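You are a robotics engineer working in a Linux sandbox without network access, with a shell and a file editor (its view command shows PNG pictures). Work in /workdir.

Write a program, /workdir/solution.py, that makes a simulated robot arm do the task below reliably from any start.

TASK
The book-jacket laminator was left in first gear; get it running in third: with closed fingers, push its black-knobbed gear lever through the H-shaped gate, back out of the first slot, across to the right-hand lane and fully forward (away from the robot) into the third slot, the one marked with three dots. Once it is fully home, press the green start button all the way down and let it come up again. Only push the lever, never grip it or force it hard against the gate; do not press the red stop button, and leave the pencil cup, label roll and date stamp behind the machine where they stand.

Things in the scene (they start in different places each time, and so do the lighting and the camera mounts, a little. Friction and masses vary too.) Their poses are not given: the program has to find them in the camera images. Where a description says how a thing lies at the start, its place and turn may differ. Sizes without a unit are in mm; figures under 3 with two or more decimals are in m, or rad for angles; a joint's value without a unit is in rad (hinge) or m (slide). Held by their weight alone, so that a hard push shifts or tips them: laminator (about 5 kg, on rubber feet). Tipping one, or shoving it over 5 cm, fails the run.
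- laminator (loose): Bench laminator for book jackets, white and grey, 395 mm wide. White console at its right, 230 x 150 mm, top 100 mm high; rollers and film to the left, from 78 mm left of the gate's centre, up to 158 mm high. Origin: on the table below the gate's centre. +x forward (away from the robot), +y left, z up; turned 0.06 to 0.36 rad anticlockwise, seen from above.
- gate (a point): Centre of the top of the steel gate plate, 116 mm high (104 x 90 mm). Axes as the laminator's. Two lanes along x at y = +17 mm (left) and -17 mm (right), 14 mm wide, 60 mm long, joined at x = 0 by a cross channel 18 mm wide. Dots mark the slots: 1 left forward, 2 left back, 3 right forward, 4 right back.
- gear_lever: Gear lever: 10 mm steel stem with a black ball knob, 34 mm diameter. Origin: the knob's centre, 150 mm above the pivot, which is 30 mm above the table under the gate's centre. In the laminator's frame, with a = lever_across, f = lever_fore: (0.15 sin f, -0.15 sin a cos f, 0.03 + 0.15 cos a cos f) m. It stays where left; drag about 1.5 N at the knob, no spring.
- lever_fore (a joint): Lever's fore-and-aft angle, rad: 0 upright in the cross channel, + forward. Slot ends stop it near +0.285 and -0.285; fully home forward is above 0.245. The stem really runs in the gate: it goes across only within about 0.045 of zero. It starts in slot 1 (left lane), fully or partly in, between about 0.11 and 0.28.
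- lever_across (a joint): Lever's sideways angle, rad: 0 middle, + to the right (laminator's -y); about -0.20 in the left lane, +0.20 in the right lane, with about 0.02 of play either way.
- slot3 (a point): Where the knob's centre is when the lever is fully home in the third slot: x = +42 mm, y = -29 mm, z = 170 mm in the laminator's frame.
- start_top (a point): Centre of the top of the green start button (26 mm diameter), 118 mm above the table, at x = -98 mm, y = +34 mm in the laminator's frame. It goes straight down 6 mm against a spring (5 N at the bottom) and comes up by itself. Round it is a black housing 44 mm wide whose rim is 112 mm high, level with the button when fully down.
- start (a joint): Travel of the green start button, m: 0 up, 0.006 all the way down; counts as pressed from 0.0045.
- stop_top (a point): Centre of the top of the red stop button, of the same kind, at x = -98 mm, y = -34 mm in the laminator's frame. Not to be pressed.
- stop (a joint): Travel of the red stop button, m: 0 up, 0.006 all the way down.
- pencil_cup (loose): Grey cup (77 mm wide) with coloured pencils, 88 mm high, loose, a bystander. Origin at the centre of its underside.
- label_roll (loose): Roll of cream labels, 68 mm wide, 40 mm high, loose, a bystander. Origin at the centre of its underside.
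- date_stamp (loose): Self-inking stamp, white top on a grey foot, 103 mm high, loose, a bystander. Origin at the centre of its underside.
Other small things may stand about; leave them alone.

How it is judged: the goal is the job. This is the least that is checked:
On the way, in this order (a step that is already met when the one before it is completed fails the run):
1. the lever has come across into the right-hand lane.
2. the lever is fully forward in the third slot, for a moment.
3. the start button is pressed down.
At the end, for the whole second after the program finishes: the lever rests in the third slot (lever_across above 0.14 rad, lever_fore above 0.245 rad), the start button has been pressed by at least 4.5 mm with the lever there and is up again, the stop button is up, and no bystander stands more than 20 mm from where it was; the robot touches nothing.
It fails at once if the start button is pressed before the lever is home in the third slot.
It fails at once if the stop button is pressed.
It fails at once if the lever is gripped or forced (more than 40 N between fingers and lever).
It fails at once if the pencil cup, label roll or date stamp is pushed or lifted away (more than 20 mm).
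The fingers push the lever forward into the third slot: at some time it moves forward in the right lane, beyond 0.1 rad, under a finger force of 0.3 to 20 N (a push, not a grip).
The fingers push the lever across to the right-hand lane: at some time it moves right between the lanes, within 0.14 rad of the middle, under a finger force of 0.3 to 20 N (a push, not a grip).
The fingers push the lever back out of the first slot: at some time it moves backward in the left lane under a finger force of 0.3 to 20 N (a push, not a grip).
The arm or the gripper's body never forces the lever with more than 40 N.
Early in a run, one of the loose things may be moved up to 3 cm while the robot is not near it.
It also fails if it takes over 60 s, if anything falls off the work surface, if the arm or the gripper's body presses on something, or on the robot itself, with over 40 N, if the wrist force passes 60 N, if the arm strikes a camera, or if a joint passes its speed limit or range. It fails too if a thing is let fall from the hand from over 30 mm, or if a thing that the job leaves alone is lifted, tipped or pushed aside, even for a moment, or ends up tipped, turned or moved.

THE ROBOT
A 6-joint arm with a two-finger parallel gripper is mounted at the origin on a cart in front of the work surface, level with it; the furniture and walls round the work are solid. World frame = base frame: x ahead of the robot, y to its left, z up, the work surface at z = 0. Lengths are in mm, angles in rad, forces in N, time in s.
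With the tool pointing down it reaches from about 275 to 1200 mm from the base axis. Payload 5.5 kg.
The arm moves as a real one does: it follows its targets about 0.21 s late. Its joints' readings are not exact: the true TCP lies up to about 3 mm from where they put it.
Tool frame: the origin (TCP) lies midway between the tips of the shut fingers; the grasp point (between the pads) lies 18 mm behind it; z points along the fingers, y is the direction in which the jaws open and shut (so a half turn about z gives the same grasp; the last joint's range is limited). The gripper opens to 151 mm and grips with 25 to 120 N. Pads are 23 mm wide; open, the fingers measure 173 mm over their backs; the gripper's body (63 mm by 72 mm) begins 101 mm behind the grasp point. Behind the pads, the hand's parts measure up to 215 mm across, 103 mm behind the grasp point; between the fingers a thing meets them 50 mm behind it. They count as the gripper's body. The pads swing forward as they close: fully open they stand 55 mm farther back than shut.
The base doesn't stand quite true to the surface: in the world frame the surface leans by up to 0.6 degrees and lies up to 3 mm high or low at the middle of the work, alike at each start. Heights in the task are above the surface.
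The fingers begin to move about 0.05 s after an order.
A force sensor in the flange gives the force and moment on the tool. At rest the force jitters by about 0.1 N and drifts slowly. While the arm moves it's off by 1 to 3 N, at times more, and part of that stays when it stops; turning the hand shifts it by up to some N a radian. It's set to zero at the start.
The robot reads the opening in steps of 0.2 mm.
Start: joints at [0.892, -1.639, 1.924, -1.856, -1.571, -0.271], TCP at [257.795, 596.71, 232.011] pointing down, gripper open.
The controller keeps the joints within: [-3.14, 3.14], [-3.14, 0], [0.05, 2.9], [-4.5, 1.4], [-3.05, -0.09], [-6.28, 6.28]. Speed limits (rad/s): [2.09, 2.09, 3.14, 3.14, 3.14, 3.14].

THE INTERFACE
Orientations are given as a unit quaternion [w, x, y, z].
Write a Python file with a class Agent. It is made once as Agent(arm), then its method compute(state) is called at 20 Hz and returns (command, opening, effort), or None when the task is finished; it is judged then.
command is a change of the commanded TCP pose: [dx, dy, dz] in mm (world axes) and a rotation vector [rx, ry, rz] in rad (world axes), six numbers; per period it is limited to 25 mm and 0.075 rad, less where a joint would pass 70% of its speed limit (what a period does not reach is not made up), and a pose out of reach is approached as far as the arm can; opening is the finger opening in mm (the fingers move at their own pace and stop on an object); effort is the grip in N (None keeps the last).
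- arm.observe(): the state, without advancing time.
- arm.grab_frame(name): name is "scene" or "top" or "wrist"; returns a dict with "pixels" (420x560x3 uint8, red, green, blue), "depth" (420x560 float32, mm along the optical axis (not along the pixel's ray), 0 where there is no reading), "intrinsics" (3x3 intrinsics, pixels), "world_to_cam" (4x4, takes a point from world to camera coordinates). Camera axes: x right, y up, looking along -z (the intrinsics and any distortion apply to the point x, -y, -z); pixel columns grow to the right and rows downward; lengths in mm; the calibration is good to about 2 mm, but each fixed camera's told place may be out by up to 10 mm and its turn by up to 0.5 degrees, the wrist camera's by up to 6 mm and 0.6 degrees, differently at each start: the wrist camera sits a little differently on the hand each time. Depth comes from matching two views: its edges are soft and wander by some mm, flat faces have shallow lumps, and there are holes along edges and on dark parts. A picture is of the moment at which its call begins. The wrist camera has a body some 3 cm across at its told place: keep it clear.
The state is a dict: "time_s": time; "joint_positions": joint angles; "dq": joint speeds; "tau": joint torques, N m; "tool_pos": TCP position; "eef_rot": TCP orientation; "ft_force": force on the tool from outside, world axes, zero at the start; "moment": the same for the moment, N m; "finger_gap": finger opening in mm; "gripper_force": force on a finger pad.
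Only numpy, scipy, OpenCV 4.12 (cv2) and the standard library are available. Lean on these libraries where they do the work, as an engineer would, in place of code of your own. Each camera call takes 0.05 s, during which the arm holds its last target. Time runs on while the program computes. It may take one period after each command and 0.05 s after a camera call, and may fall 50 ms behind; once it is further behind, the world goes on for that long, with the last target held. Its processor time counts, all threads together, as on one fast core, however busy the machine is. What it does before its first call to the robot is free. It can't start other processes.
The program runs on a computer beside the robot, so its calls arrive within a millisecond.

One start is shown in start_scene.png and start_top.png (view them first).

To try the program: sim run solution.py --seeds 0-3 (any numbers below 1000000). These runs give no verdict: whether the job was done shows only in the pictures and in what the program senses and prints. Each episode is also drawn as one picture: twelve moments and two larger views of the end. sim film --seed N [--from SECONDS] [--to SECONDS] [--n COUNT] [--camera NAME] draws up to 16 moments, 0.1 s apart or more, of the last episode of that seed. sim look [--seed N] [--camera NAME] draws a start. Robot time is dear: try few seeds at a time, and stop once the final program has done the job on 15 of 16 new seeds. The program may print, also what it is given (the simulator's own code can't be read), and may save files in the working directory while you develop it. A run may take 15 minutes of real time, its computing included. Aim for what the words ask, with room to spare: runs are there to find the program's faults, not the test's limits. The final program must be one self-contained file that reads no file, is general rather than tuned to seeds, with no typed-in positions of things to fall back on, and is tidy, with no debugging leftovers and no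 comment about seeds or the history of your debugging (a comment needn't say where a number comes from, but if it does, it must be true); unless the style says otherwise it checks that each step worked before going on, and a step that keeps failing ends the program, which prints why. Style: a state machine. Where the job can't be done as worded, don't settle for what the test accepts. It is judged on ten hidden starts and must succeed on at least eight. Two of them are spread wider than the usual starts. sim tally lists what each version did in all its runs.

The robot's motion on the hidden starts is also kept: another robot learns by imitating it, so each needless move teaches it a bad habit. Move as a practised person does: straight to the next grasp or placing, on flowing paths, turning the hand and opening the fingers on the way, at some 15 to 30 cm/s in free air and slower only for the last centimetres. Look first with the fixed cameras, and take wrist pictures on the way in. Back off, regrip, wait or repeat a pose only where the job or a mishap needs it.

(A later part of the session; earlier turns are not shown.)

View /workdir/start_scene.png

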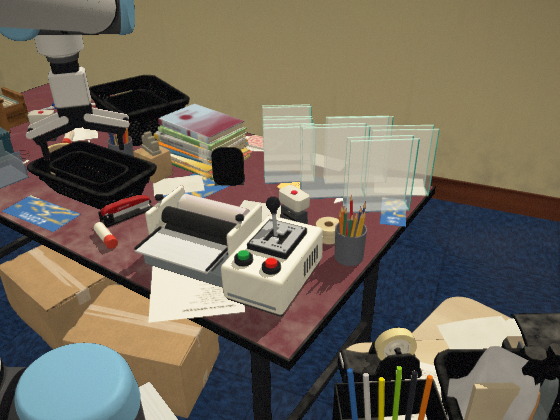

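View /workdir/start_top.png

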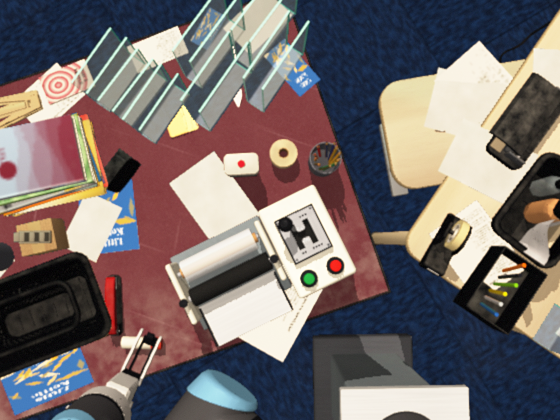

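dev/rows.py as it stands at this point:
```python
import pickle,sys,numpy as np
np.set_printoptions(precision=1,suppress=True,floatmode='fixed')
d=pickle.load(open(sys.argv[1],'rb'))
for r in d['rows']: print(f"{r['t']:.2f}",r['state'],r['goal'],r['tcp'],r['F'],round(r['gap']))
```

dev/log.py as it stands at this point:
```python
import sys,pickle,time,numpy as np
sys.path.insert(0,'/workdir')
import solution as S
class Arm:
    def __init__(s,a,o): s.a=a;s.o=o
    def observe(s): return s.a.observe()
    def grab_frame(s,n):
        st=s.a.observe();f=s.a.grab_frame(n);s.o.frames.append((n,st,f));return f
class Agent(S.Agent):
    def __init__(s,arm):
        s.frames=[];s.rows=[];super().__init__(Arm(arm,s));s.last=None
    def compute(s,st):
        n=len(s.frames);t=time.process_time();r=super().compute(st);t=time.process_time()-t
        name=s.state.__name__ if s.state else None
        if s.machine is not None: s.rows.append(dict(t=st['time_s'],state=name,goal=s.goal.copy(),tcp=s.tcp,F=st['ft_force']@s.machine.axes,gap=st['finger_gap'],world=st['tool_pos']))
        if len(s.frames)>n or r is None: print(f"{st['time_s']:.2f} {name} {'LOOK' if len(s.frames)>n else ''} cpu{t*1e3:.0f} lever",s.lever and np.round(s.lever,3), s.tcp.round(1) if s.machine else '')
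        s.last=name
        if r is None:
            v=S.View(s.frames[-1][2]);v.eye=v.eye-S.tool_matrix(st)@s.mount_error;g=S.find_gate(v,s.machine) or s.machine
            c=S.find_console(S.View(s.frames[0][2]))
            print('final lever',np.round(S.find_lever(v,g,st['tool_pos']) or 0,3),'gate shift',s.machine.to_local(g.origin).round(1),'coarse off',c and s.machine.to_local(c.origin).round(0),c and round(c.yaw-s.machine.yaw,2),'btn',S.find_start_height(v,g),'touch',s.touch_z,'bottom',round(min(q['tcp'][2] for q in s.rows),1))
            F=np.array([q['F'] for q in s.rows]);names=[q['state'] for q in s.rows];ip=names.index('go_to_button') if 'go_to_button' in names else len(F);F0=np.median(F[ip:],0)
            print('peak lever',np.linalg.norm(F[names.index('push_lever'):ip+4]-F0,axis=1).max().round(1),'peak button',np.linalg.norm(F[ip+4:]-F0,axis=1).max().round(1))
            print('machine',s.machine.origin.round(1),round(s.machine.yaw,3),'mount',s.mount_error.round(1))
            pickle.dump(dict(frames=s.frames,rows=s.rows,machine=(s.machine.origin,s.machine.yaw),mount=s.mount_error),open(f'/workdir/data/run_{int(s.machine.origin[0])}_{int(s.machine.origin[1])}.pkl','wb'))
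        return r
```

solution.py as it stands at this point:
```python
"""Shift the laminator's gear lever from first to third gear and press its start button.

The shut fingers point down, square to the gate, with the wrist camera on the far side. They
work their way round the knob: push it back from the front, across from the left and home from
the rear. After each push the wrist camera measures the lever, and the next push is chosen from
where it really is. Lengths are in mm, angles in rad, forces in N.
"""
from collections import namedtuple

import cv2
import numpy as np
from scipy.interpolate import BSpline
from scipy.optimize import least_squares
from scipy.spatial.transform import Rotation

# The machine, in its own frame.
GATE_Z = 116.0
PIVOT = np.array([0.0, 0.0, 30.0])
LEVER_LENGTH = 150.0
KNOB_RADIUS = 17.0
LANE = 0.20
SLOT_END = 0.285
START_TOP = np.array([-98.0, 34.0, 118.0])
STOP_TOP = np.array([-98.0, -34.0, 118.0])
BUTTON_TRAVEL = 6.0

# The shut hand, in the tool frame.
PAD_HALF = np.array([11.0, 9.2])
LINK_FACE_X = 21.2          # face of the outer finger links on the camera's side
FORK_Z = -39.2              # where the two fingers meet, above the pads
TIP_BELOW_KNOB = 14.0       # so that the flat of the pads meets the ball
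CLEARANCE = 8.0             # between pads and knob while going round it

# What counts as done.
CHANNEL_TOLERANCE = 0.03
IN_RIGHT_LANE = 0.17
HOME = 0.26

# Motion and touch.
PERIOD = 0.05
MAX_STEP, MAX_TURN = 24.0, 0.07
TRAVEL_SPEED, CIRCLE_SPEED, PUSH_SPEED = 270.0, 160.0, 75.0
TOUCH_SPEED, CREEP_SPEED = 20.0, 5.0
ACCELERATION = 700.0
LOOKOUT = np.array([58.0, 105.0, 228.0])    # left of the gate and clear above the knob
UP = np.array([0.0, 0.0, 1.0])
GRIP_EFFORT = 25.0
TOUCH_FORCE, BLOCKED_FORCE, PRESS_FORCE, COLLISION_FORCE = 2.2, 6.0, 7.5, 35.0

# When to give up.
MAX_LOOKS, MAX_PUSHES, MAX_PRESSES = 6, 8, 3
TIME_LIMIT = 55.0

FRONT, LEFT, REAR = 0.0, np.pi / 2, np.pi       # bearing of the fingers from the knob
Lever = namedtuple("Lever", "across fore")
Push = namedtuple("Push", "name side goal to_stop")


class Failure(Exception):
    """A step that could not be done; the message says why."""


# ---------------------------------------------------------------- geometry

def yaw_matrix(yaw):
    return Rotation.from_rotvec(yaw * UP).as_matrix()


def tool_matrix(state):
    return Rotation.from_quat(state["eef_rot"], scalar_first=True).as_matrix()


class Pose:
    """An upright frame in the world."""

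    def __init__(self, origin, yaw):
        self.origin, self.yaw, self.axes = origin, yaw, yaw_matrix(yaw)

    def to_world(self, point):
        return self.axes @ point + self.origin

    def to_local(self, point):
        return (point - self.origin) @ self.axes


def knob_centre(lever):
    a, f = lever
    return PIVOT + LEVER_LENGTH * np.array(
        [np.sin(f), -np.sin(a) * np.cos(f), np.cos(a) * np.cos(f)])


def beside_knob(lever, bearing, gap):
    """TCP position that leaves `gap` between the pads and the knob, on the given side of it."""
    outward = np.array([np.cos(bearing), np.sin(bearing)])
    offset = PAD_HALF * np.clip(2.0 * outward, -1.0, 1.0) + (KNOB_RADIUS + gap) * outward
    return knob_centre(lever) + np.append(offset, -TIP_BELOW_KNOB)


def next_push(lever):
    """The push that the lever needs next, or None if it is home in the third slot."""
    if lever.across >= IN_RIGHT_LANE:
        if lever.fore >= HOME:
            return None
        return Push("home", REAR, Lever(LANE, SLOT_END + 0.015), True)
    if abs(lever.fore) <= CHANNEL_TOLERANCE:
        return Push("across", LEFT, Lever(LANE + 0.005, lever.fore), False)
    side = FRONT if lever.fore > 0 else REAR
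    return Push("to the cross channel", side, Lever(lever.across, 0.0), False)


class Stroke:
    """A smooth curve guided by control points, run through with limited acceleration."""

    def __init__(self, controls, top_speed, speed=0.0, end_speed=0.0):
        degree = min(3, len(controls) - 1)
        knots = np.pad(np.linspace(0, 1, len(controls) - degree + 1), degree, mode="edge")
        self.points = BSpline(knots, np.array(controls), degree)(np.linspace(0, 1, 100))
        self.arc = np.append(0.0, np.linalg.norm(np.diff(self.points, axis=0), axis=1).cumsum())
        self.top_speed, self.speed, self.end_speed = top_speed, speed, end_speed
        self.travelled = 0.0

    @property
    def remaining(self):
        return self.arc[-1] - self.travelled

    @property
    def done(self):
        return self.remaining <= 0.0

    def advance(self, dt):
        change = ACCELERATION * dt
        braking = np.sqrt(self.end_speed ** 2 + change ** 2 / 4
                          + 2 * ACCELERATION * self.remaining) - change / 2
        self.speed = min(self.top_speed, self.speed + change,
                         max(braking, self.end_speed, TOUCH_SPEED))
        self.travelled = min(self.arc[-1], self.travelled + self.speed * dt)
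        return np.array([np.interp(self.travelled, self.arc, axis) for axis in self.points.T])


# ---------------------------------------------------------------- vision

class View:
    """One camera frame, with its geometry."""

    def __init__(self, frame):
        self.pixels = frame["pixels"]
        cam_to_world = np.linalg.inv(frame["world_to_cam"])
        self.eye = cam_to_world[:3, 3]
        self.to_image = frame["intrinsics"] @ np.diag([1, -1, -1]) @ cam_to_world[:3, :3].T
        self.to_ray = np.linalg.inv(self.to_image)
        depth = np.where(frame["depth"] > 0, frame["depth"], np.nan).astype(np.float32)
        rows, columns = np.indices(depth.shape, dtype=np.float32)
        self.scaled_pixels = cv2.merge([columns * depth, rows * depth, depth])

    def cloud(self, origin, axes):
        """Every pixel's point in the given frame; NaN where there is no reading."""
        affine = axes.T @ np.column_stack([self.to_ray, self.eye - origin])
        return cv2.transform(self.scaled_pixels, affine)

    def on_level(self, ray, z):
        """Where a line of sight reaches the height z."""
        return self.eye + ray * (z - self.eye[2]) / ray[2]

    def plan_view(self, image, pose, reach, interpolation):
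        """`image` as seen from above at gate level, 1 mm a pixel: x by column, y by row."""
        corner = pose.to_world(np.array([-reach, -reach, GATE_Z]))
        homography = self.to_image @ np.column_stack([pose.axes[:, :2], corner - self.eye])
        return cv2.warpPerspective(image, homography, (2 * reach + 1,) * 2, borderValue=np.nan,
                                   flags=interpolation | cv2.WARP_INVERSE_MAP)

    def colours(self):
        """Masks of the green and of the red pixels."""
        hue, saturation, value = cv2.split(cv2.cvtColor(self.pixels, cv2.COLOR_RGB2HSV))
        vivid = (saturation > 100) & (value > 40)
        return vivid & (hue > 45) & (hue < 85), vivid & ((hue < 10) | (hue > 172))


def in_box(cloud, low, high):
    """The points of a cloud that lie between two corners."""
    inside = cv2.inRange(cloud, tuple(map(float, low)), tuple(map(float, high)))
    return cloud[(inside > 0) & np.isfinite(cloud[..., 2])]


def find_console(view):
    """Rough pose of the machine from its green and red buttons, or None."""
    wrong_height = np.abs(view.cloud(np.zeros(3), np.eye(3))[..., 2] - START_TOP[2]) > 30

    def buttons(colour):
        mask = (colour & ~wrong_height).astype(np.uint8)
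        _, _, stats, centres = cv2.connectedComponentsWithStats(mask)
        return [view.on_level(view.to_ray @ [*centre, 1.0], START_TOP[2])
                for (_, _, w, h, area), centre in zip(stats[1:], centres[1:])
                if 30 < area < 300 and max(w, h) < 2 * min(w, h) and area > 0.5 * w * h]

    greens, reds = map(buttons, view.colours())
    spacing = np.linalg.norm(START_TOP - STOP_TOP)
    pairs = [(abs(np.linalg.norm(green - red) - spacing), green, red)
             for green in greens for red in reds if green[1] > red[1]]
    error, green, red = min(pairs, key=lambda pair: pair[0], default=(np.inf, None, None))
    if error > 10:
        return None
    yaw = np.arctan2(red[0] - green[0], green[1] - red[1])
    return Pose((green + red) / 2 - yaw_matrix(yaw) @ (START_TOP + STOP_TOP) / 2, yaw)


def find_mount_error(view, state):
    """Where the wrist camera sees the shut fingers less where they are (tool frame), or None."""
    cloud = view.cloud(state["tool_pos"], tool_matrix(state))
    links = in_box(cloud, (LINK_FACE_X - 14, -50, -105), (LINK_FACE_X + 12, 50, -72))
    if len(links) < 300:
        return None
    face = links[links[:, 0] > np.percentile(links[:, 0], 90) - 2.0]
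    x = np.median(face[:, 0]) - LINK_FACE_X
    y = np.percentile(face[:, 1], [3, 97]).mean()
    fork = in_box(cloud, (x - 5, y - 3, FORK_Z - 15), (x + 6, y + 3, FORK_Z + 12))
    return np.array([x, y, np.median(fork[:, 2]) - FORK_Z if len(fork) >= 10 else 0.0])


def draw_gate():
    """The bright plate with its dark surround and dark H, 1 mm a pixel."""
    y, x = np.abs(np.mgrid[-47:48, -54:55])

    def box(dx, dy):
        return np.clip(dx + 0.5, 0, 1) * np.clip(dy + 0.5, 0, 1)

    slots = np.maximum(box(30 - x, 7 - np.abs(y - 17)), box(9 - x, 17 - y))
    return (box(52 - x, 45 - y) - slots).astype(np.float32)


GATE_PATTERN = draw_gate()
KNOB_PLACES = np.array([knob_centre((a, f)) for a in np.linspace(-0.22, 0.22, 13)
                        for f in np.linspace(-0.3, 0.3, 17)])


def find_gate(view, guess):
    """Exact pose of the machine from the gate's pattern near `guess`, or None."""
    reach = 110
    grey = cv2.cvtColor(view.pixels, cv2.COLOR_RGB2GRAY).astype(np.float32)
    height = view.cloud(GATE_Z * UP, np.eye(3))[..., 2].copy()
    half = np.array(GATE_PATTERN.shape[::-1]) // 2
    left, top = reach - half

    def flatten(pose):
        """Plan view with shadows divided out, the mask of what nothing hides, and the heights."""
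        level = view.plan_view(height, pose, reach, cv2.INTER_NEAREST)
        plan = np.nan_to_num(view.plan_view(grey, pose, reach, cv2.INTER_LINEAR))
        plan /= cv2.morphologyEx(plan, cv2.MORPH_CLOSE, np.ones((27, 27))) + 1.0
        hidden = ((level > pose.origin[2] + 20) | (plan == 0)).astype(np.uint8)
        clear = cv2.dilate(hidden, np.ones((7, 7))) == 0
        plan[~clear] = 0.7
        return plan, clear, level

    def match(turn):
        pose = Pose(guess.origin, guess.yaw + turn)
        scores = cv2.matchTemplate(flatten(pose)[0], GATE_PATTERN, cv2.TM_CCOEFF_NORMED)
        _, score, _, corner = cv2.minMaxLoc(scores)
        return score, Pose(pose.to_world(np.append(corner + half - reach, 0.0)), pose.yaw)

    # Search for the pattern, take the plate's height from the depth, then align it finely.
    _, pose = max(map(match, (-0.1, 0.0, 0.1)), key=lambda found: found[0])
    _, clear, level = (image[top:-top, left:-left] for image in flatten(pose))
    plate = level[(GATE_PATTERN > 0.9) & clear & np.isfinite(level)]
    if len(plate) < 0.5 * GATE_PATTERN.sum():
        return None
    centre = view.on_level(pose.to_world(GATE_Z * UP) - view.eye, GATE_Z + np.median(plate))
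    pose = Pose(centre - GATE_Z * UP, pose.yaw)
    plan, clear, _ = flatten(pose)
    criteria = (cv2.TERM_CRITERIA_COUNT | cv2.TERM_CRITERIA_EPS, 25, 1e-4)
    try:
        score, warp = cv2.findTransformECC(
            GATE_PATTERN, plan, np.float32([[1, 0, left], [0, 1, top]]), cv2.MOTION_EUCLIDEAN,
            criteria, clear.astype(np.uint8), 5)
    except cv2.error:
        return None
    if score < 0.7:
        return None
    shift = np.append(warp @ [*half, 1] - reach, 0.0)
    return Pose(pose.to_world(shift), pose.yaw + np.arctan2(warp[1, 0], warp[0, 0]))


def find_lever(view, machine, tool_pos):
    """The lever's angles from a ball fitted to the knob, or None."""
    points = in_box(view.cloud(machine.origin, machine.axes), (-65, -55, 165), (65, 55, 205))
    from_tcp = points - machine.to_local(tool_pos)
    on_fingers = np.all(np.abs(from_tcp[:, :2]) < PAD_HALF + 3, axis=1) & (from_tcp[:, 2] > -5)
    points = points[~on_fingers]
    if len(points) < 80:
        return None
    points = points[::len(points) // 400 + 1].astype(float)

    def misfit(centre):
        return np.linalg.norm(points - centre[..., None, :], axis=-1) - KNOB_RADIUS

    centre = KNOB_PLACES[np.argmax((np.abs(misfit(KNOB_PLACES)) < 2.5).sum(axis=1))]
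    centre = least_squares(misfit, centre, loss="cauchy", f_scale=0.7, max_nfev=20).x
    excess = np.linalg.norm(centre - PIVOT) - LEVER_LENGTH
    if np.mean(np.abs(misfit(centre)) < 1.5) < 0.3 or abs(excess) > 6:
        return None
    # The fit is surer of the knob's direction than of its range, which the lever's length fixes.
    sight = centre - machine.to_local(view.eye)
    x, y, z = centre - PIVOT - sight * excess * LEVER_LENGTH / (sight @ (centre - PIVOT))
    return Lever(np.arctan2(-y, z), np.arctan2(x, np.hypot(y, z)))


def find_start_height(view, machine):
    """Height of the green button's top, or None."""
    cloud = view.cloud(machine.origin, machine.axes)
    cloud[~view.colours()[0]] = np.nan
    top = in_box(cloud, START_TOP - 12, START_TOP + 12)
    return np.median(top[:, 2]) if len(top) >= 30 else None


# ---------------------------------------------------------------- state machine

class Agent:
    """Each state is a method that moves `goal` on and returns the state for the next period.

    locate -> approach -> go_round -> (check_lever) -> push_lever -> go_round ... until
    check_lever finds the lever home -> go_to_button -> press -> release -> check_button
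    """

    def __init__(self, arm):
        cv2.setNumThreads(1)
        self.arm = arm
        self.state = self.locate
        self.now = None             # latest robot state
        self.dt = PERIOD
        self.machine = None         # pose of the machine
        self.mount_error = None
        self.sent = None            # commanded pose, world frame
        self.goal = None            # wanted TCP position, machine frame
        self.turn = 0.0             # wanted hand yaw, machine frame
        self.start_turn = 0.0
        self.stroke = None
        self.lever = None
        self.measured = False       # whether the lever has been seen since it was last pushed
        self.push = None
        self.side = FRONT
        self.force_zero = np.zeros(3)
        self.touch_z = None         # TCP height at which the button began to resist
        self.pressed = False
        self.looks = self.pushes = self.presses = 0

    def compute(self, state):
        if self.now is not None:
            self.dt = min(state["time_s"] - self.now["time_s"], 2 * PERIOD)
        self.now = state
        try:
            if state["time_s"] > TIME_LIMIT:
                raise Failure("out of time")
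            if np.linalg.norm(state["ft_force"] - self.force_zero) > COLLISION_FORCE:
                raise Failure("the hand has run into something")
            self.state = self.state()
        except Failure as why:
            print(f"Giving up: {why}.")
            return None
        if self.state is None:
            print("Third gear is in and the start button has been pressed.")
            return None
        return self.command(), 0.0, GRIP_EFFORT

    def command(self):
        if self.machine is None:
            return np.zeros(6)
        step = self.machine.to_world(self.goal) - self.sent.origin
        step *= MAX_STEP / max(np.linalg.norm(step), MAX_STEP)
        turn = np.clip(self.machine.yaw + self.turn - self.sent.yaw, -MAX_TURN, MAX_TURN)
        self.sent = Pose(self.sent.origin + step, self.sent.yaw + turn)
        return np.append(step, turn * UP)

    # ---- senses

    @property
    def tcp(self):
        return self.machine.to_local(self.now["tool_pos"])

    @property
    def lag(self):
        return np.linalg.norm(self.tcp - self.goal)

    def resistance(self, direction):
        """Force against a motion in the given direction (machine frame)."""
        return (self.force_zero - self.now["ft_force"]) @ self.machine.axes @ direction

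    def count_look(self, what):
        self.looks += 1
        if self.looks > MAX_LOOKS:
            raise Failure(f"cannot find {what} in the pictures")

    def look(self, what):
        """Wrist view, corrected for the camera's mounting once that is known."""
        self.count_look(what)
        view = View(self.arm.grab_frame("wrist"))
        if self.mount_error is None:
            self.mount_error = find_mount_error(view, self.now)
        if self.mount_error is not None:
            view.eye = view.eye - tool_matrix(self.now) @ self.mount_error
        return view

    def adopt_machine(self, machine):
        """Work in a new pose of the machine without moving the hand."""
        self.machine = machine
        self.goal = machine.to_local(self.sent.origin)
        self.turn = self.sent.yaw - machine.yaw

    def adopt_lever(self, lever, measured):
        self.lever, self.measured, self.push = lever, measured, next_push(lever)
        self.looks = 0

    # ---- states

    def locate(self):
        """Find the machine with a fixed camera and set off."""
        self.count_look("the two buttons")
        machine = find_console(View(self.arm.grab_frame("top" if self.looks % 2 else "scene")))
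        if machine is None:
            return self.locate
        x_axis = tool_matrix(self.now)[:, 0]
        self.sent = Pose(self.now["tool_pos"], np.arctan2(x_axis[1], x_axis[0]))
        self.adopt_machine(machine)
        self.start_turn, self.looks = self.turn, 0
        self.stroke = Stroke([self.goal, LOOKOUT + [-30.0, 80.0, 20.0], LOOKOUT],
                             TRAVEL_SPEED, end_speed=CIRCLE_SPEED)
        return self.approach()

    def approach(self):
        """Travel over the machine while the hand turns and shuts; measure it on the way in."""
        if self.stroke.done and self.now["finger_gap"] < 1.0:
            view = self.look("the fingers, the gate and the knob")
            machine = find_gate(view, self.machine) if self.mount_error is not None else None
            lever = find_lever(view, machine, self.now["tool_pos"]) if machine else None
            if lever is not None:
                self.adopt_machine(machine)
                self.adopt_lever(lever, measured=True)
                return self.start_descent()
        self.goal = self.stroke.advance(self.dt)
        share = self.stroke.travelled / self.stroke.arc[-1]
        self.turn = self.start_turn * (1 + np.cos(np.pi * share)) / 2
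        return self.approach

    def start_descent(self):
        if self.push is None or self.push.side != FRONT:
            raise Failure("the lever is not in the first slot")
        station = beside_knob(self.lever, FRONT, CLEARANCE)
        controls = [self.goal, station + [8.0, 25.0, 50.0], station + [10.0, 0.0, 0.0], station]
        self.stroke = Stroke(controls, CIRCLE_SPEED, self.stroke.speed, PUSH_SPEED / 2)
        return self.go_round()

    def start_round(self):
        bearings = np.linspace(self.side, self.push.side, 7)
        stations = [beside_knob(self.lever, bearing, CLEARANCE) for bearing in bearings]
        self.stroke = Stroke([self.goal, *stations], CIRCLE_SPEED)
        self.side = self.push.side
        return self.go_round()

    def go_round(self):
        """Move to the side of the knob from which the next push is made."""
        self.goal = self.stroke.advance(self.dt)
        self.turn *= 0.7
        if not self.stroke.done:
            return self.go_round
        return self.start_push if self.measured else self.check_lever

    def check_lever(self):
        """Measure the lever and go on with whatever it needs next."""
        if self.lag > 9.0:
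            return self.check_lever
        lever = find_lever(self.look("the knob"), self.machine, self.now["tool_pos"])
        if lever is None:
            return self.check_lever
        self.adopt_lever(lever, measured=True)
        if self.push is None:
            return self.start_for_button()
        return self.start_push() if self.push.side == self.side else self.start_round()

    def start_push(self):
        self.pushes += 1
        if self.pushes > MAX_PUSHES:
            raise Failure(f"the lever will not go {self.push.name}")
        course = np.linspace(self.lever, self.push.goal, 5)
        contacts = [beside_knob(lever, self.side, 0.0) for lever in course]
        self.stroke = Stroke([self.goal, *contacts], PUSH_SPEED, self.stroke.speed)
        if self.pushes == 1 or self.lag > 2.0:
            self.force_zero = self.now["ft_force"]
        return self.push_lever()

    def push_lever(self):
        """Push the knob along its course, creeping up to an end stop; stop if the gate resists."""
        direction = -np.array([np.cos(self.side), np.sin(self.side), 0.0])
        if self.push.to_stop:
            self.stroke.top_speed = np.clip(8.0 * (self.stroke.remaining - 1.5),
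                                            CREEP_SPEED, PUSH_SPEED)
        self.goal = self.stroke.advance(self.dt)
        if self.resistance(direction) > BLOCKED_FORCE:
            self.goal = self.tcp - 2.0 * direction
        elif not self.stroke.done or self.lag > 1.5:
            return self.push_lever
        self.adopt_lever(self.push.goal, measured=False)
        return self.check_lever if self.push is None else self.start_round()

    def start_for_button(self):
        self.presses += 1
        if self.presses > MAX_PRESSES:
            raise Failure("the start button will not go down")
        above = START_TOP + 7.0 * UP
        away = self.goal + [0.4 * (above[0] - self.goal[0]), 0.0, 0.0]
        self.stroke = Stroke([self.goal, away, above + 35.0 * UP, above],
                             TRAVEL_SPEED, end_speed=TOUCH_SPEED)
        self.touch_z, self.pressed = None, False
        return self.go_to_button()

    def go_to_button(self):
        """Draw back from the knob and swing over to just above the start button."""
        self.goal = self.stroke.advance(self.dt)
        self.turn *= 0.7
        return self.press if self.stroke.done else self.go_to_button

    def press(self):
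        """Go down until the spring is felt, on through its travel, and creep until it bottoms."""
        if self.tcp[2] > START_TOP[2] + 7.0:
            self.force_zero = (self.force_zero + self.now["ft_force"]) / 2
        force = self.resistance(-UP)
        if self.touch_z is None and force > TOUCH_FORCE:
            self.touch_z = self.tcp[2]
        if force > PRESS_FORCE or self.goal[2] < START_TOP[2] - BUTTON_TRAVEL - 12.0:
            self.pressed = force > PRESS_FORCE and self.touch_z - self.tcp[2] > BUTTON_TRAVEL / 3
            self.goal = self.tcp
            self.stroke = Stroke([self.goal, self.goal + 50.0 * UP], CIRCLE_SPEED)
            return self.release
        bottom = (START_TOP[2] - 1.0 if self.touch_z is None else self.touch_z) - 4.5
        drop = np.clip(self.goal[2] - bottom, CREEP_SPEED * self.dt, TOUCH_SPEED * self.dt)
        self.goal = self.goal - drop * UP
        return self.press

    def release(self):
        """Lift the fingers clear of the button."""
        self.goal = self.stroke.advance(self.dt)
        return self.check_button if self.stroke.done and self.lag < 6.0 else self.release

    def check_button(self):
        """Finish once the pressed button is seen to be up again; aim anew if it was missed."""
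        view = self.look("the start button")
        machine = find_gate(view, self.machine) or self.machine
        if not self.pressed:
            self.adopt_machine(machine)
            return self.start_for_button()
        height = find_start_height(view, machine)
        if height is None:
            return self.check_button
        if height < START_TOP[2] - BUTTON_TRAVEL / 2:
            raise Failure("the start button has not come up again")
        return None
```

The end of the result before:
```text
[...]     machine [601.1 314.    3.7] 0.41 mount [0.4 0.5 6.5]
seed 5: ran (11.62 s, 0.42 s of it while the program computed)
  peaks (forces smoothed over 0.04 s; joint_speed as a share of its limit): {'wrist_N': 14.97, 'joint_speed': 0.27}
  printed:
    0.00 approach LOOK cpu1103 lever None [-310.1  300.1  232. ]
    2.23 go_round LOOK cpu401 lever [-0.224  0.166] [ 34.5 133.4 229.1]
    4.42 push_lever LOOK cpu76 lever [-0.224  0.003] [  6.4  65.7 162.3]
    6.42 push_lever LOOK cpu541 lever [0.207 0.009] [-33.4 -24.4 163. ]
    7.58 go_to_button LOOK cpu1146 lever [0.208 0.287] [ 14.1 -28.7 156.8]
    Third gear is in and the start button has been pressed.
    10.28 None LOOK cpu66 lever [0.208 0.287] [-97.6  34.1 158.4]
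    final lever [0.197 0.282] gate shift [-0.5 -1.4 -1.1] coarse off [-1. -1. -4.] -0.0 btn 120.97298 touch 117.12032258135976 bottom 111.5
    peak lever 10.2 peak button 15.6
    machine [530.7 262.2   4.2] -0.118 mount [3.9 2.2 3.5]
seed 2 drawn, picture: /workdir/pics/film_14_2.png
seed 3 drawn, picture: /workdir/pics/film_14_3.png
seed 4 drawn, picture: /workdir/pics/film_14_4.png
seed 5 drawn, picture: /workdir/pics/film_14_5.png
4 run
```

```bash
cd /workdir; cat > dev/t2.py <<'E'
import sys,pickle,glob,time,numpy as np,cv2
sys.path.insert(0,'/workdir')
from solution import *
cv2.setNumThreads(1)
def T(f,*a):
    t=time.process_time();r=f(*a);print(f.__name__,round(1e3*(time.process_time()-t)),end=' ');return r
for fn in sorted(glob.glob('data/run*')):
    d=pickle.load(open(fn,'rb'));m=Pose(*d['machine']);t=np.array([r['t'] for r in d['rows']]);print(fn,[(round(a,2),round(b,2)) for a,b in zip(t,np.diff(t)) if b>.06])
    for n,st,f in d['frames']:
        v=T(View,f)
        if n!='wrist': T(find_console,v);print();continue
        e=T(find_mount_error,v,st);v.eye=v.eye-tool_matrix(st)@d['mount']
        g=T(find_gate,v,m);l=T(find_lever,v,m,st['tool_pos'])
        c=v.cloud(m.origin,m.axes);G,Rr=v.colours()
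        print(find_start_height(v,g or m), np.nanmedian(c[Rr&(np.linalg.norm(c-STOP_TOP,axis=-1)<12)][:,2]) if g else '')
E
python3 dev/t2.py 2>/dev/null; env | grep -i thread
cat > dev/prof.py <<'E'
import sys,time,threading,os
sys.path.insert(0,'/workdir')
import solution as S, numpy as np
class Agent(S.Agent):
    def compute(s,st):
        print({k:v for k,v in os.environ.items() if 'THREAD' in k or 'MALLOC' in k})
        for i in range(4):
            t=[time.process_time()];f=s.arm.grab_frame('top');t.append(time.process_time());v=S.View(f);t.append(time.process_time());v.colours();t.append(time.process_time());S.find_console(v);t.append(time.process_time())
            print(np.diff(t).round(3),s.arm.observe()['time_s'])
E
sim run dev/prof.py --seeds 2
```

```text
data/run_487_307.pkl [(np.float64(0.0), np.float64(0.68)), (np.float64(1.88), np.float64(0.1)), (np.float64(4.08), np.float64(0.1)), (np.float64(6.08), np.float64(0.1)), (np.float64(7.22), np.float64(0.1))]
View 12 find_console 15 
View 8 find_mount_error 8 find_gate 25 find_lever 18 120.31749 121.65707
View 8 find_mount_error 10 find_gate 46 find_lever 19 None 121.674805
View 5 find_mount_error 9 find_gate 50 find_lever 21 None nan
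View 4 find_mount_error 10 find_gate 27 find_lever 23 None 
View 4 find_mount_error 10 find_gate 47 find_lever 25 121.00586 121.4289
data/run_530_262.pkl [(np.float64(0.0), np.float64(0.52)), (np.float64(2.22), np.float64(0.1)), (np.float64(4.42), np.float64(0.1)), (np.float64(6.42), np.float64(0.1)), (np.float64(7.58), np.float64(0.1))]
View 8 find_console 10 
View 3 find_mount_error 8 find_gate 33 find_lever 17 120.6124 122.03289
View 5 find_mount_error 9 find_gate 31 find_lever 15 None 121.528366
View 3 find_mount_error 7 find_gate 37 find_lever 25 None nan
View 6 find_mount_error 9 find_gate 30 find_lever 20 None 
View 4 find_mount_error 10 find_gate 40 find_lever 22 120.97298 121.319275
data/run_583_323.pkl [(np.float64(0.0), np.float64(0.62)), (np.float64(2.22), np.float64(0.1)), (np.float64(4.57), np.float64(0.1)), (np.float64(6.57), np.float64(0.1)), (np.float64(7.72), np.float64(0.1))]
View 4 find_console 10 
View 3 find_mount_error 8 find_gate 27 find_lever 15 120.03162 122.22087
View 3 find_mount_error 7 find_gate 32 find_lever 18 None 121.57604
View 4 find_mount_error 12 find_gate 43 find_lever 18 None nan
View 5 find_mount_error 9 find_gate 26 find_lever 16 None 
View 2 find_mount_error 7 find_gate 35 find_lever 21 120.75433 121.2319
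data/run_601_314.pkl [(np.float64(0.0), np.float64(0.71)), (np.float64(2.26), np.float64(0.1)), (np.float64(4.51), np.float64(0.1)), (np.float64(6.46), np.float64(0.1)), (np.float64(7.56), np.float64(0.1))]
View 3 find_console 12 
View 4 find_mount_error 8 find_gate 35 find_lever 21 120.6281 121.96056
View 3 find_mount_error 10 find_gate 34 find_lever 19 None 121.98106
View 5 find_mount_error 9 find_gate 41 find_lever 16 None nan
View 3 find_mount_error 8 find_gate 20 find_lever 22 None 
View 3 find_mount_error 9 find_gate 35 find_lever 17 120.94556 121.51559
seed 2: ran (1.5 s)
  peaks (forces smoothed over 0.04 s; joint_speed as a share of its limit): {'wrist_N': 0.06, 'joint_speed': 0.0}
  printed:
    {'MALLOC_ARENA_MAX': '2', 'OPENBLAS_NUM_THREADS': '1', 'OPENCV_FOR_THREADS_NUM': '1', 'OMP_NUM_THREADS': '1'}
    [0.023 0.008 0.004 0.012] 0.05
    [0.022 0.008 0.004 0.012] 0.1
    [0.019 0.004 0.004 0.012] 0.15
    [0.019 0.004 0.004 0.012] 0.2
1 run
```

```bash
cd /workdir; python3 - <<'E'
p='solution.py';s=open(p).read()
def rep(a,b):
    global s
    assert s.count(a)==1,a
    s=s.replace(a,b)
rep('''def find_start_height(view, machine):
    """Height of the green button's top, or None."""
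    cloud = view.cloud(machine.origin, machine.axes)
    cloud[~view.colours()[0]] = np.nan
    top = in_box(cloud, START_TOP - 12, START_TOP + 12)
    return np.median(top[:, 2]) if len(top) >= 30 else None
''','''def find_start_travel(view, machine):
    """How far the green button's top lies below the red one's, or None."""
    cloud = view.cloud(machine.origin, machine.axes)
    green, red = (in_box(np.where(colour[..., None], cloud, np.nan), top - 12, top + 12)
                  for colour, top in zip(view.colours(), (START_TOP, STOP_TOP)))
    if min(len(green), len(red)) < 30:
        return None
    return np.median(red[:, 2]) - np.median(green[:, 2])
''')
rep('''        view = self.look("the start button")
        machine = find_gate(view, self.machine) or self.machine
        if not self.pressed:
            self.adopt_machine(machine)
            return self.start_for_button()
        height = find_start_height(view, machine)
        if height is None:
            return self.check_button
        if height < START_TOP[2] - BUTTON_TRAVEL / 2:
            raise Failure("the start button has not come up again")
        return None
''','''        view, _ = self.look("the buttons")
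        if not self.pressed:
            self.adopt_machine(find_gate(view, self.machine) or self.machine)
            return self.start_for_button()
        travel = find_start_travel(view, self.machine)
        if travel is None:
            return self.check_button
        if travel > BUTTON_TRAVEL / 2:
            raise Failure("the start button has not come up again")
        print(f"Done: lever at across {self.lever.across:.3f}, fore {self.lever.fore:.3f}; "
              "start button pressed to the bottom and up again.")
        return None
''')
rep('''        if self.state is None:
            print("Third gear is in and the start button has been pressed.")
            return None
        return self.command(), 0.0, GRIP_EFFORT
''','''        return None if self.state is None else (self.command(), 0.0, GRIP_EFFORT)
''')
rep('''        """Wrist view, corrected for the camera's mounting once that is known."""
        self.count_look(what)
        view = View(self.arm.grab_frame("wrist"))
        if self.mount_error is None:
            self.mount_error = find_mount_error(view, self.now)
        if self.mount_error is not None:
            view.eye = view.eye - tool_matrix(self.now) @ self.mount_error
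        return view
''','''        """Wrist view, corrected for the camera's mounting, and the TCP position at that moment."""
        self.count_look(what)
        state = self.arm.observe()
        view = View(self.arm.grab_frame("wrist"))
        if self.mount_error is None:
            self.mount_error = find_mount_error(view, state)
        if self.mount_error is not None:
            view.eye = view.eye - tool_matrix(state) @ self.mount_error
        return view, state["tool_pos"]
''')
rep('view = self.look("the fingers','view, tool_pos = self.look("the fingers')
rep('find_lever(view, machine, self.now["tool_pos"])','find_lever(view, machine, tool_pos)')
rep('''        lever = find_lever(self.look("the knob"), self.machine, self.now["tool_pos"])
        if lever is None:
            return self.check_lever
''','''        view, tool_pos = self.look("the knob")
        lever = find_lever(view, self.machine, tool_pos)
        if lever is None:
            return self.check_lever
        if self.free_side is not None:
            missing = knob_centre(self.lever) - knob_centre(lever)
            self.shortfall[self.free_side] += np.clip(missing @ push_direction(self.free_side),
                                                      -CLEARANCE, CLEARANCE)
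''')
rep('''        contacts = [beside_knob(lever, self.side, 0.0) for lever in course]
''','''        contacts = [beside_knob(lever, self.side, -self.shortfall[self.side]) for lever in course]
''')
rep('''        if self.pushes == 1 or self.lag > 2.0:
            self.force_zero = self.now["ft_force"]
''','')
rep('''        direction = -np.array([np.cos(self.side), np.sin(self.side), 0.0])
''','''        direction = push_direction(self.side)
''')
rep('''        if self.resistance(direction) > BLOCKED_FORCE:
            self.goal = self.tcp - 2.0 * direction
        elif not self.stroke.done or self.lag > 1.5:
            return self.push_lever
''','''        blocked = self.resistance(direction) > BLOCKED_FORCE
        if blocked:
            self.goal = self.tcp - 2.0 * direction
        elif not self.stroke.done or self.lag > 1.5:
            return self.push_lever
        self.free_side = None if blocked else self.side
''')
rep('''def next_push(lever):''','''def push_direction(bearing):
    return -np.array([np.cos(bearing), np.sin(bearing), 0.0])


def next_push(lever):''')
rep('''    outward = np.array([np.cos(bearing), np.sin(bearing)])
''','''    outward = -push_direction(bearing)[:2]
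''')
rep('''            return self.go_round
        return self.start_push if self.measured else self.check_lever
''','''            return self.go_round
        self.force_zero = self.force_mean
        return self.start_push if self.measured else self.check_lever
''')
rep('''            self.force_zero = (self.force_zero + self.now["ft_force"]) / 2
''','''            self.force_zero = self.force_mean
''')
rep('''        self.force_zero = np.zeros(3)
''','''        self.free_side = None       # side of the last push, if the gate did not stop it
        self.shortfall = dict.fromkeys((FRONT, LEFT, REAR), 0.0)    # added to a repeated push
        self.force_mean = np.zeros(3)
        self.force_zero = np.zeros(3)   # the mean force when the fingers were last free
''')
rep('''        self.now = state
''','''        self.now = state
        self.force_mean = 0.7 * self.force_mean + 0.3 * state["ft_force"]
''')
open(p,'w').write(s)
E
sed -i 's/S.find_start_height/S.find_start_travel/' dev/log.py
cat > dev/fault.py <<'E'
import sys;sys.path.insert(0,'/workdir/dev');sys.path.insert(0,'/workdir')
import solution as S, numpy as np, log
fc=S.find_console; fm=S.find_mount_error
class Agent(log.Agent):
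    def __init__(s,arm):
        super().__init__(arm)
        def c(v):
            p=fc(v);s.sign=1 if p.yaw>0.3 else -1;print('sign',s.sign)
            return S.Pose(p.to_world(np.array([22.*s.sign,-26.*s.sign,0])),p.yaw+.1*s.sign)
        S.find_console=c
        S.find_mount_error=lambda v,st: fm(v,st)+[-6.*s.sign,0,0]
E
mv data/run_* old/; sim run dev/fault.py --seeds 4-5
```

```text
seed 4: ran (12.7 s, 0.05 s of it while the program computed)
  peaks (forces smoothed over 0.04 s; joint_speed as a share of its limit): {'wrist_N': 27.4, 'joint_speed': 0.18}
  printed:
    sign 1
    0.00 approach LOOK cpu44 lever None [-180.2  434.3  232. ]
    1.75 go_round LOOK cpu726 lever [-0.206  0.165] [ 39.9 118.9 229.3]
    3.95 go_round LOOK cpu76 lever [-0.212  0.043] [  6.4  63.2 162.9]
    5.90 push_lever LOOK cpu420 lever [-0.212 -0.004] [  8.4  63.3 162.8]
    7.90 push_lever LOOK cpu366 lever [ 0.217 -0.002] [-34.7 -24.1 162.7]
    8.80 go_to_button LOOK cpu55 lever [0.222 0.285] [  9.1 -29.5 157.7]
    Done: lever at across 0.222, fore 0.285; start button pressed to the bottom and up again.
    11.35 None LOOK cpu62 lever [0.222 0.285] [-97.5  33.8 158.8]
    sign 1
    final lever [0.217 0.284] gate shift [ 0.2 -0.2 -1. ] coarse off [ 10. -21.  -4.] 0.09 btn 1.4719238 touch 116.20357130334382 bottom 111.9
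    peak lever 30.8 peak button 18.1
    machine [606.3 316.9   3.8] 0.409 mount [-5.7  0.6  6.5]
seed 5: ran (15.0 s)
  peaks (forces smoothed over 0.04 s; joint_speed as a share of its limit): {'wrist_N': 17.86, 'joint_speed': 0.32}
  printed:
    sign -1
    0.00 approach LOOK cpu36 lever None [-314.  244.  232.]
    1.75 go_round LOOK cpu322 lever [-0.223  0.168] [ 32.2 151.3 228.8]
    4.05 go_round LOOK cpu295 lever [-0.224 -0.038] [  6.3  65.5 162.3]
    5.85 go_round LOOK cpu439 lever [-0.218 -0.038] [ -6.3  65.5 162.4]
    7.75 push_lever LOOK cpu68 lever [-0.215 -0.005] [ -8.   64.1 162.6]
    9.75 push_lever LOOK cpu61 lever [ 0.206 -0.002] [-34.6 -24.4 163. ]
    11.00 go_to_button LOOK cpu66 lever [0.206 0.287] [ 20.4 -28.7 156.8]
    Done: lever at across 0.206, fore 0.287; start button pressed to the bottom and up again.
    13.65 None LOOK cpu254 lever [0.206 0.287] [-97.6  34.1 158.3]
    sign -1
    final lever [0.198 0.287] gate shift [-0.4 -1.7 -1.2] coarse off [-17.  25.  -4.] -0.1 btn 0.9684067 touch 116.13150002837892 bottom 111.4
    peak lever 11.3 peak button 18.6
    machine [524.6 263.2   4.2] -0.119 mount [9.9 2.2 3.5]
seed 4 drawn, picture: /workdir/pics/film_17_4.png
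seed 5 drawn, picture: /workdir/pics/film_17_5.png
2 run
```

```bash
cd /workdir; cat > dev/t3.py <<'E'
import sys,pickle,glob,numpy as np,cv2
sys.path.insert(0,'/workdir')
from solution import *
rng=np.random.default_rng(0)
def light(f,g):
    return dict(f,pixels=np.clip(f['pixels']*g*rng.uniform(.87,1.13,3)+rng.normal(0,2,f['pixels'].shape),0,255).astype('u1'))
caps=[pickle.load(open(f,'rb')) for f in glob.glob('data/cap*')]
runs=[pickle.load(open(f,'rb')) for f in glob.glob('old/run*')+glob.glob('data/run*')]
for g in (.4,.6,1,1.4,1.8):
    out=[]
    for n in('top','scene'):
        ok=0
        for d in caps:
            r=find_console(View(d[n]));p=find_console(View(light(d[n],g)));ok+=p is not None and np.linalg.norm(p.origin-r.origin)<10
        out.append(ok)
    E=[];bad=0
    for d in runs:
        n,st,f=d['frames'][1];m=Pose(*d['machine']);r=find_gate(View(f),m)
        for k in range(4):
            a=rng.uniform(0,6.28);p=find_gate(View(light(f,g)),Pose(r.origin*[1,1,0]+45*np.array([np.cos(a),np.sin(a),0]),r.yaw+rng.uniform(-.2,.2)))
            if p is None: bad+=1
            else: E.append([np.linalg.norm(p.origin-r.origin),abs(p.yaw-r.yaw)])
    print(g,'console ok',out,'of',len(caps),'gate missed',bad,'of',4*len(runs),'max err',np.max(E,0).round(3))
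E
python3 dev/t3.py; python3 -m pyflakes solution.py 2>&1 | head; awk 'length>100' solution.py
```

```text
0.4 console ok [np.int64(6), np.int64(6)] of 6 gate missed 0 of 32 max err [0.156 0.002]
0.6 console ok [np.int64(6), np.int64(6)] of 6 gate missed 0 of 32 max err [0.113 0.001]
1 console ok [np.int64(6), np.int64(6)] of 6 gate missed 0 of 32 max err [0.106 0.001]
1.4 console ok [np.int64(6), np.int64(6)] of 6 gate missed 0 of 32 max err [0.174 0.002]
1.8 console ok [np.int64(6), np.int64(5)] of 6 gate missed 0 of 32 max err [0.293 0.005]
```

```bash
cd /workdir; sim run solution.py --seeds 100-107
```

```text
seed 100: ran (11.0 s)
  peaks (forces smoothed over 0.04 s; joint_speed as a share of its limit): {'wrist_N': 17.39, 'joint_speed': 0.27}
  printed:
    Done: lever at across 0.199, fore 0.278; start button pressed to the bottom and up again.
seed 101: ran (11.14 s, 0.29 s of it while the program computed)
  peaks (forces smoothed over 0.04 s; joint_speed as a share of its limit): {'wrist_N': 18.05, 'joint_speed': 0.21}
  printed:
    Done: lever at across 0.207, fore 0.278; start button pressed to the bottom and up again.
seed 102: ran (10.7 s)
  peaks (forces smoothed over 0.04 s; joint_speed as a share of its limit): {'wrist_N': 14.87, 'joint_speed': 0.32}
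  printed:
    Done: lever at across 0.204, fore 0.281; start button pressed to the bottom and up again.
seed 103: ran (11.14 s, 0.39 s of it while the program computed)
  peaks (forces smoothed over 0.04 s; joint_speed as a share of its limit): {'wrist_N': 16.36, 'joint_speed': 0.24}
  printed:
    Done: lever at across 0.207, fore 0.287; start button pressed to the bottom and up again.
seed 104: ran (11.25 s)
  peaks (forces smoothed over 0.04 s; joint_speed as a share of its limit): {'wrist_N': 18.73, 'joint_speed': 0.32}
  printed:
    Giving up: cannot find the buttons in the pictures.
seed 105: ran (10.9 s)
  peaks (forces smoothed over 0.04 s; joint_speed as a share of its limit): {'wrist_N': 16.03, 'joint_speed': 0.18}
  printed:
    Done: lever at across 0.207, fore 0.268; start button pressed to the bottom and up again.
seed 106: ran (11.07 s, 0.07 s of it while the program computed)
  peaks (forces smoothed over 0.04 s; joint_speed as a share of its limit): {'wrist_N': 18.08, 'joint_speed': 0.19}
  printed:
    Done: lever at across 0.201, fore 0.284; start button pressed to the bottom and up again.
seed 107: ran (10.45 s)
  peaks (forces smoothed over 0.04 s; joint_speed as a share of its limit): {'wrist_N': 16.94, 'joint_speed': 0.2}
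  printed:
    Done: lever at across 0.201, fore 0.273; start button pressed to the bottom and up again.
seed 100 drawn, picture: /workdir/pics/film_25_100.png
seed 101 drawn, picture: /workdir/pics/film_25_101.png
seed 102 drawn, picture: /workdir/pics/film_25_102.png
seed 103 drawn, picture: /workdir/pics/film_25_103.png
seed 104 drawn, picture: /workdir/pics/film_25_104.png
seed 105 drawn, picture: /workdir/pics/film_25_105.png
seed 106 drawn, picture: /workdir/pics/film_25_106.png
seed 107 drawn, picture: /workdir/pics/film_25_107.png
8 run
```

View /workdir/pics/film_25_104.png

```bash
cd /workdir; mv data/run_* old/; sim run dev/log.py --seeds 104-105; for f in data/run_*; do python3 dev/rows.py $f | grep -B14 -A4 -m1 go_to_button; echo; done
```

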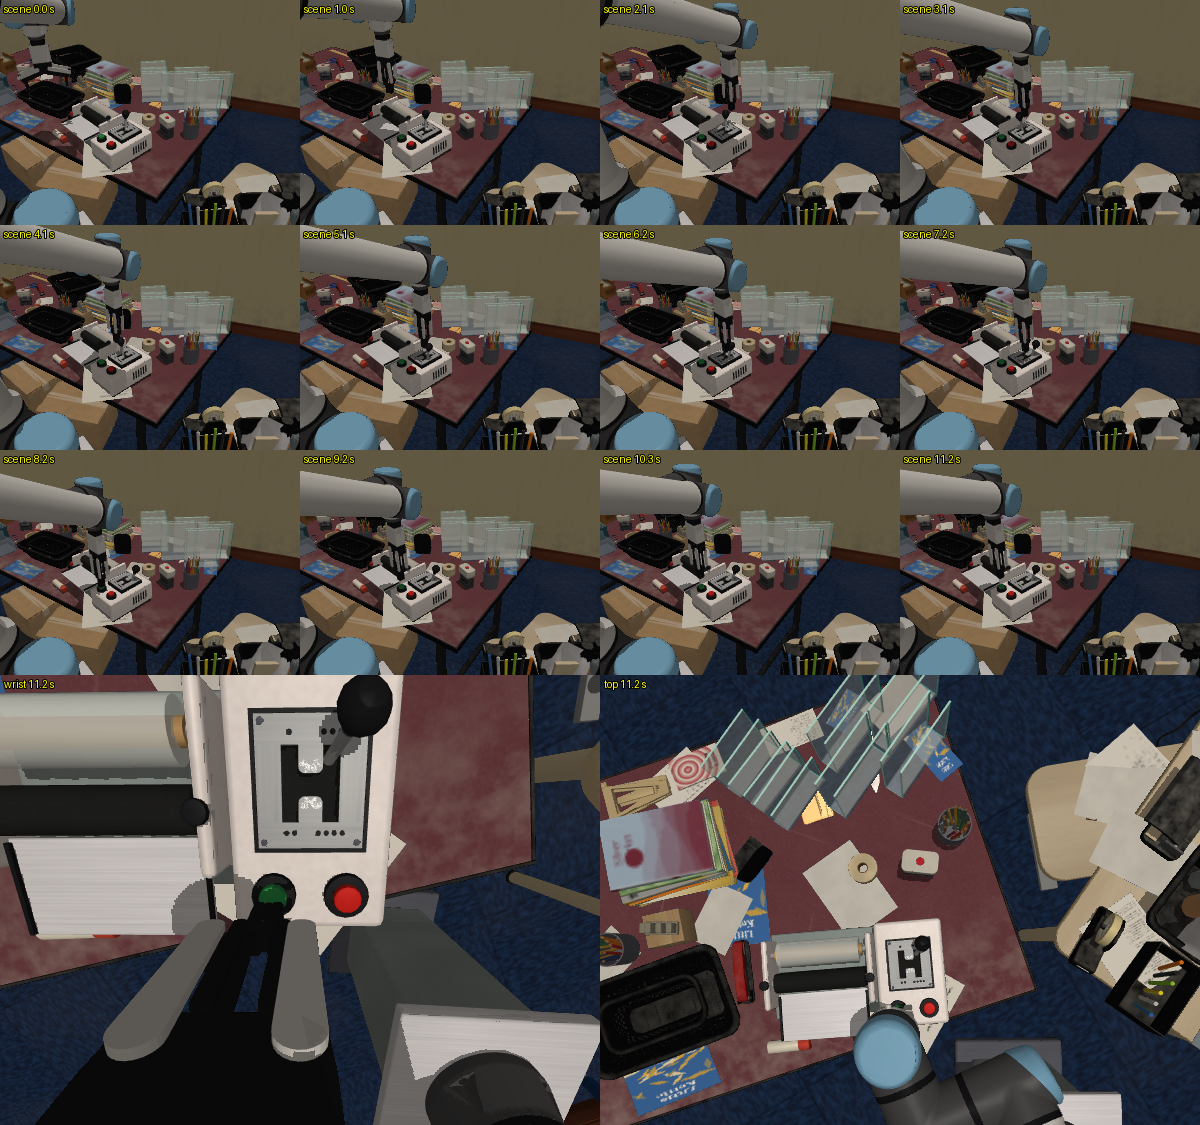

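```text
seed 104: ran (11.25 s)
  peaks (forces smoothed over 0.04 s; joint_speed as a share of its limit): {'wrist_N': 18.73, 'joint_speed': 0.32}
  printed:
    0.00 approach LOOK cpu47 lever None [-169.6  283.3  232. ]
    1.30 go_round LOOK cpu113 lever [-0.213  0.23 ] [ 25.2 145.2 231.6]
    3.70 push_lever LOOK cpu55 lever [-0.23  -0.005] [  6.4  64.1 162.7]
    5.70 push_lever LOOK cpu44 lever [0.204 0.009] [-34.7 -24.4 163. ]
    6.80 go_to_button LOOK cpu55 lever [0.202 0.282] [ 13.4 -28.7 157. ]
    9.35 check_button LOOK cpu59 lever [0.202 0.282] [-97.4  34.  160.1]
    9.45 check_button LOOK cpu45 lever [0.202 0.282] [-97.6  34.  162.1]
    9.55 check_button LOOK cpu52 lever [0.202 0.282] [-97.7  34.  162.9]
    9.65 check_button LOOK cpu50 lever [0.202 0.282] [-97.7  33.9 163.2]
    9.75 check_button LOOK cpu54 lever [0.202 0.282] [-97.7  33.9 163.4]
    9.85 check_button LOOK cpu55 lever [0.202 0.282] [-97.7  33.9 163.4]
    Giving up: cannot find the buttons in the pictures.
    9.95 check_button  cpu0 lever [0.202 0.282] [-97.7  33.9 163.4]
    final lever [0.216 0.285] gate shift [ 0.4  1.  -0.3] coarse off [-9.  4. -3.] 0.0 btn None touch 118.21516879828735 bottom 113.3
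    peak lever 12.7 peak button 19.3
    machine [457.9 323.4   2.6] 0.071 mount [-3.9 -1.4  1.8]
seed 105: ran (10.9 s)
  peaks (forces smoothed over 0.04 s; joint_speed as a share of its limit): {'wrist_N': 16.03, 'joint_speed': 0.18}
  printed:
    0.00 approach LOOK cpu58 lever None [-242.2  359.   232. ]
    1.70 go_round LOOK cpu109 lever [-0.213  0.131] [ 50.8 147.7 230.1]
    3.90 push_lever LOOK cpu48 lever [-0.226 -0.002] [  6.4  64.1 162.7]
    5.90 push_lever LOOK cpu50 lever [0.207 0.004] [-34.2 -24.4 162.9]
    6.90 go_to_button LOOK cpu48 lever [0.207 0.268] [ 12.  -28.9 157.2]
    Done: lever at across 0.207, fore 0.268; start button pressed to the bottom and up again.
    9.55 None LOOK cpu50 lever [0.207 0.268] [-97.5  33.9 159.4]
    final lever [0.213 0.285] gate shift [-1.4  1.5 -0.4] coarse off [11. 11. -3.] -0.02 btn 1.1476593 touch 118.1532881736074 bottom 112.6
    peak lever 16.7 peak button 14.3
    machine [586.2 308.4   3.3] 0.308 mount [0.3 5.3 1.3]
seed 104 drawn, picture: /workdir/pics/film_27_104.png
seed 105 drawn, picture: /workdir/pics/film_27_105.png
2 run
6.10 push_lever [ -4.2 -29.7 160.9] [-22.8 -30.1 162.6] [-4.1 -1.6  1.6] 0
6.15 push_lever [ -0.5 -29.5 160.3] [-19.2 -30.1 162.4] [-4.4 -1.4  1.8] 0
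6.20 push_lever [  3.2 -29.3 159.6] [-15.5 -30.0 162.1] [-4.1 -1.3  1.7] 0
6.25 push_lever [  6.9 -29.1 158.8] [-11.8 -29.9 161.8] [-4.6 -1.2  1.7] 0
6.30 push_lever [ 10.1 -28.9 158.0] [ -8.1 -29.8 161.3] [-3.7 -1.9  1.6] 0
6.35 push_lever [ 12.0 -28.8 157.6] [ -4.4 -29.6 160.8] [-3.6 -1.7  1.7] 0
6.40 push_lever [ 13.2 -28.7 157.3] [ -0.8 -29.4 160.2] [-3.2 -1.9  1.7] 0
6.45 push_lever [ 13.8 -28.6 157.1] [  2.6 -29.3 159.5] [-3.6 -1.8  1.6] 0
6.50 push_lever [ 14.3 -28.6 157.0] [  5.7 -29.1 158.9] [-3.8 -1.2  1.6] 0
6.55 push_lever [ 14.5 -28.6 156.9] [  8.1 -29.0 158.4] [-3.3 -1.4  1.7] 0
6.60 push_lever [ 14.7 -28.6 156.9] [ 10.0 -28.9 158.0] [-3.3 -1.9  1.8] 0
6.65 push_lever [ 15.0 -28.6 156.8] [ 11.4 -28.8 157.6] [-3.4 -1.5  1.6] 0
6.70 push_lever [ 15.2 -28.5 156.7] [ 12.4 -28.7 157.4] [-6.0 -1.8  3.8] 0
6.75 check_lever [ 11.0 -28.7 157.1] [ 13.0 -28.7 157.1] [-9.0 -2.2  6.5] 0
6.80 go_to_button [  9.3 -28.7 157.1] [ 13.4 -28.7 157.0] [-11.7  -3.0   8.3] 0
6.90 go_to_button [ -1.1 -27.3 157.2] [ 13.0 -28.6 156.9] [-6.1 -1.7  3.8] 0
6.95 go_to_button [ -7.9 -25.5 157.2] [ 12.4 -28.6 157.0] [-2.4 -1.1  1.0] 0
7.00 go_to_button [-16.1 -22.6 157.2] [ 10.8 -28.5 157.1] [-0.3 -1.8  0.0] 0
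7.05 go_to_button [-25.7 -18.3 157.0] [  7.4 -28.1 157.2] [-0.9 -2.2 -0.0] 0

6.20 push_lever [-11.2 -30.2 161.8] [-29.2 -30.1 162.8] [ 1.6 -3.3  0.1] 0
6.25 push_lever [ -7.4 -30.0 161.4] [-25.9 -30.3 162.7] [ 0.2 -3.9  1.8] 0
6.30 push_lever [ -3.7 -29.8 160.8] [-22.4 -30.3 162.4] [ 0.3 -3.3  0.8] 0
6.35 push_lever [ -0.1 -29.6 160.2] [-18.7 -30.3 162.3] [ 0.6 -4.0  1.1] 0
6.40 push_lever [  3.6 -29.4 159.5] [-15.1 -30.2 162.0] [ 0.6 -3.7  1.1] 0
6.45 push_lever [  7.3 -29.1 158.7] [-11.4 -30.1 161.7] [-0.1 -3.7  1.6] 0
6.50 push_lever [ 10.3 -28.9 158.0] [ -7.7 -30.0 161.2] [ 0.4 -4.4  1.1] 0
6.55 push_lever [ 12.1 -28.8 157.5] [ -4.0 -29.8 160.7] [ 0.3 -3.8  1.3] 0
6.60 push_lever [ 13.2 -28.7 157.2] [ -0.4 -29.6 160.1] [ 0.8 -4.2  1.2] 0
6.65 push_lever [ 13.9 -28.7 157.1] [  3.1 -29.4 159.5] [ 0.6 -4.0  1.4] 0
6.70 push_lever [ 14.3 -28.6 157.0] [  6.0 -29.2 158.8] [ 1.2 -4.3  1.0] 0
6.75 push_lever [ 14.5 -28.6 156.9] [  8.4 -29.1 158.3] [ 1.3 -3.7  1.2] 0
6.80 push_lever [ 14.8 -28.6 156.8] [ 10.2 -29.0 157.9] [-0.2 -4.3  2.9] 0
6.85 check_lever [  9.3 -28.9 157.5] [ 11.3 -28.9 157.5] [-7.1 -5.2  7.1] 0
6.90 go_to_button [  7.6 -28.9 157.5] [ 12.0 -28.9 157.2] [-11.2  -5.8  10.5] 0
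7.00 go_to_button [ -2.8 -27.5 157.5] [ 11.7 -29.0 157.2] [-4.4 -5.2  5.2] 0
7.05 go_to_button [ -9.6 -25.6 157.5] [ 11.0 -29.0 157.3] [ 0.6 -4.1  2.1] 0
7.10 go_to_button [-17.8 -22.6 157.5] [  9.4 -28.8 157.4] [ 3.6 -3.9  0.1] 0
7.15 go_to_button [-27.3 -18.2 157.3] [  5.8 -28.4 157.4] [ 3.6 -4.4  0.0] 0
```

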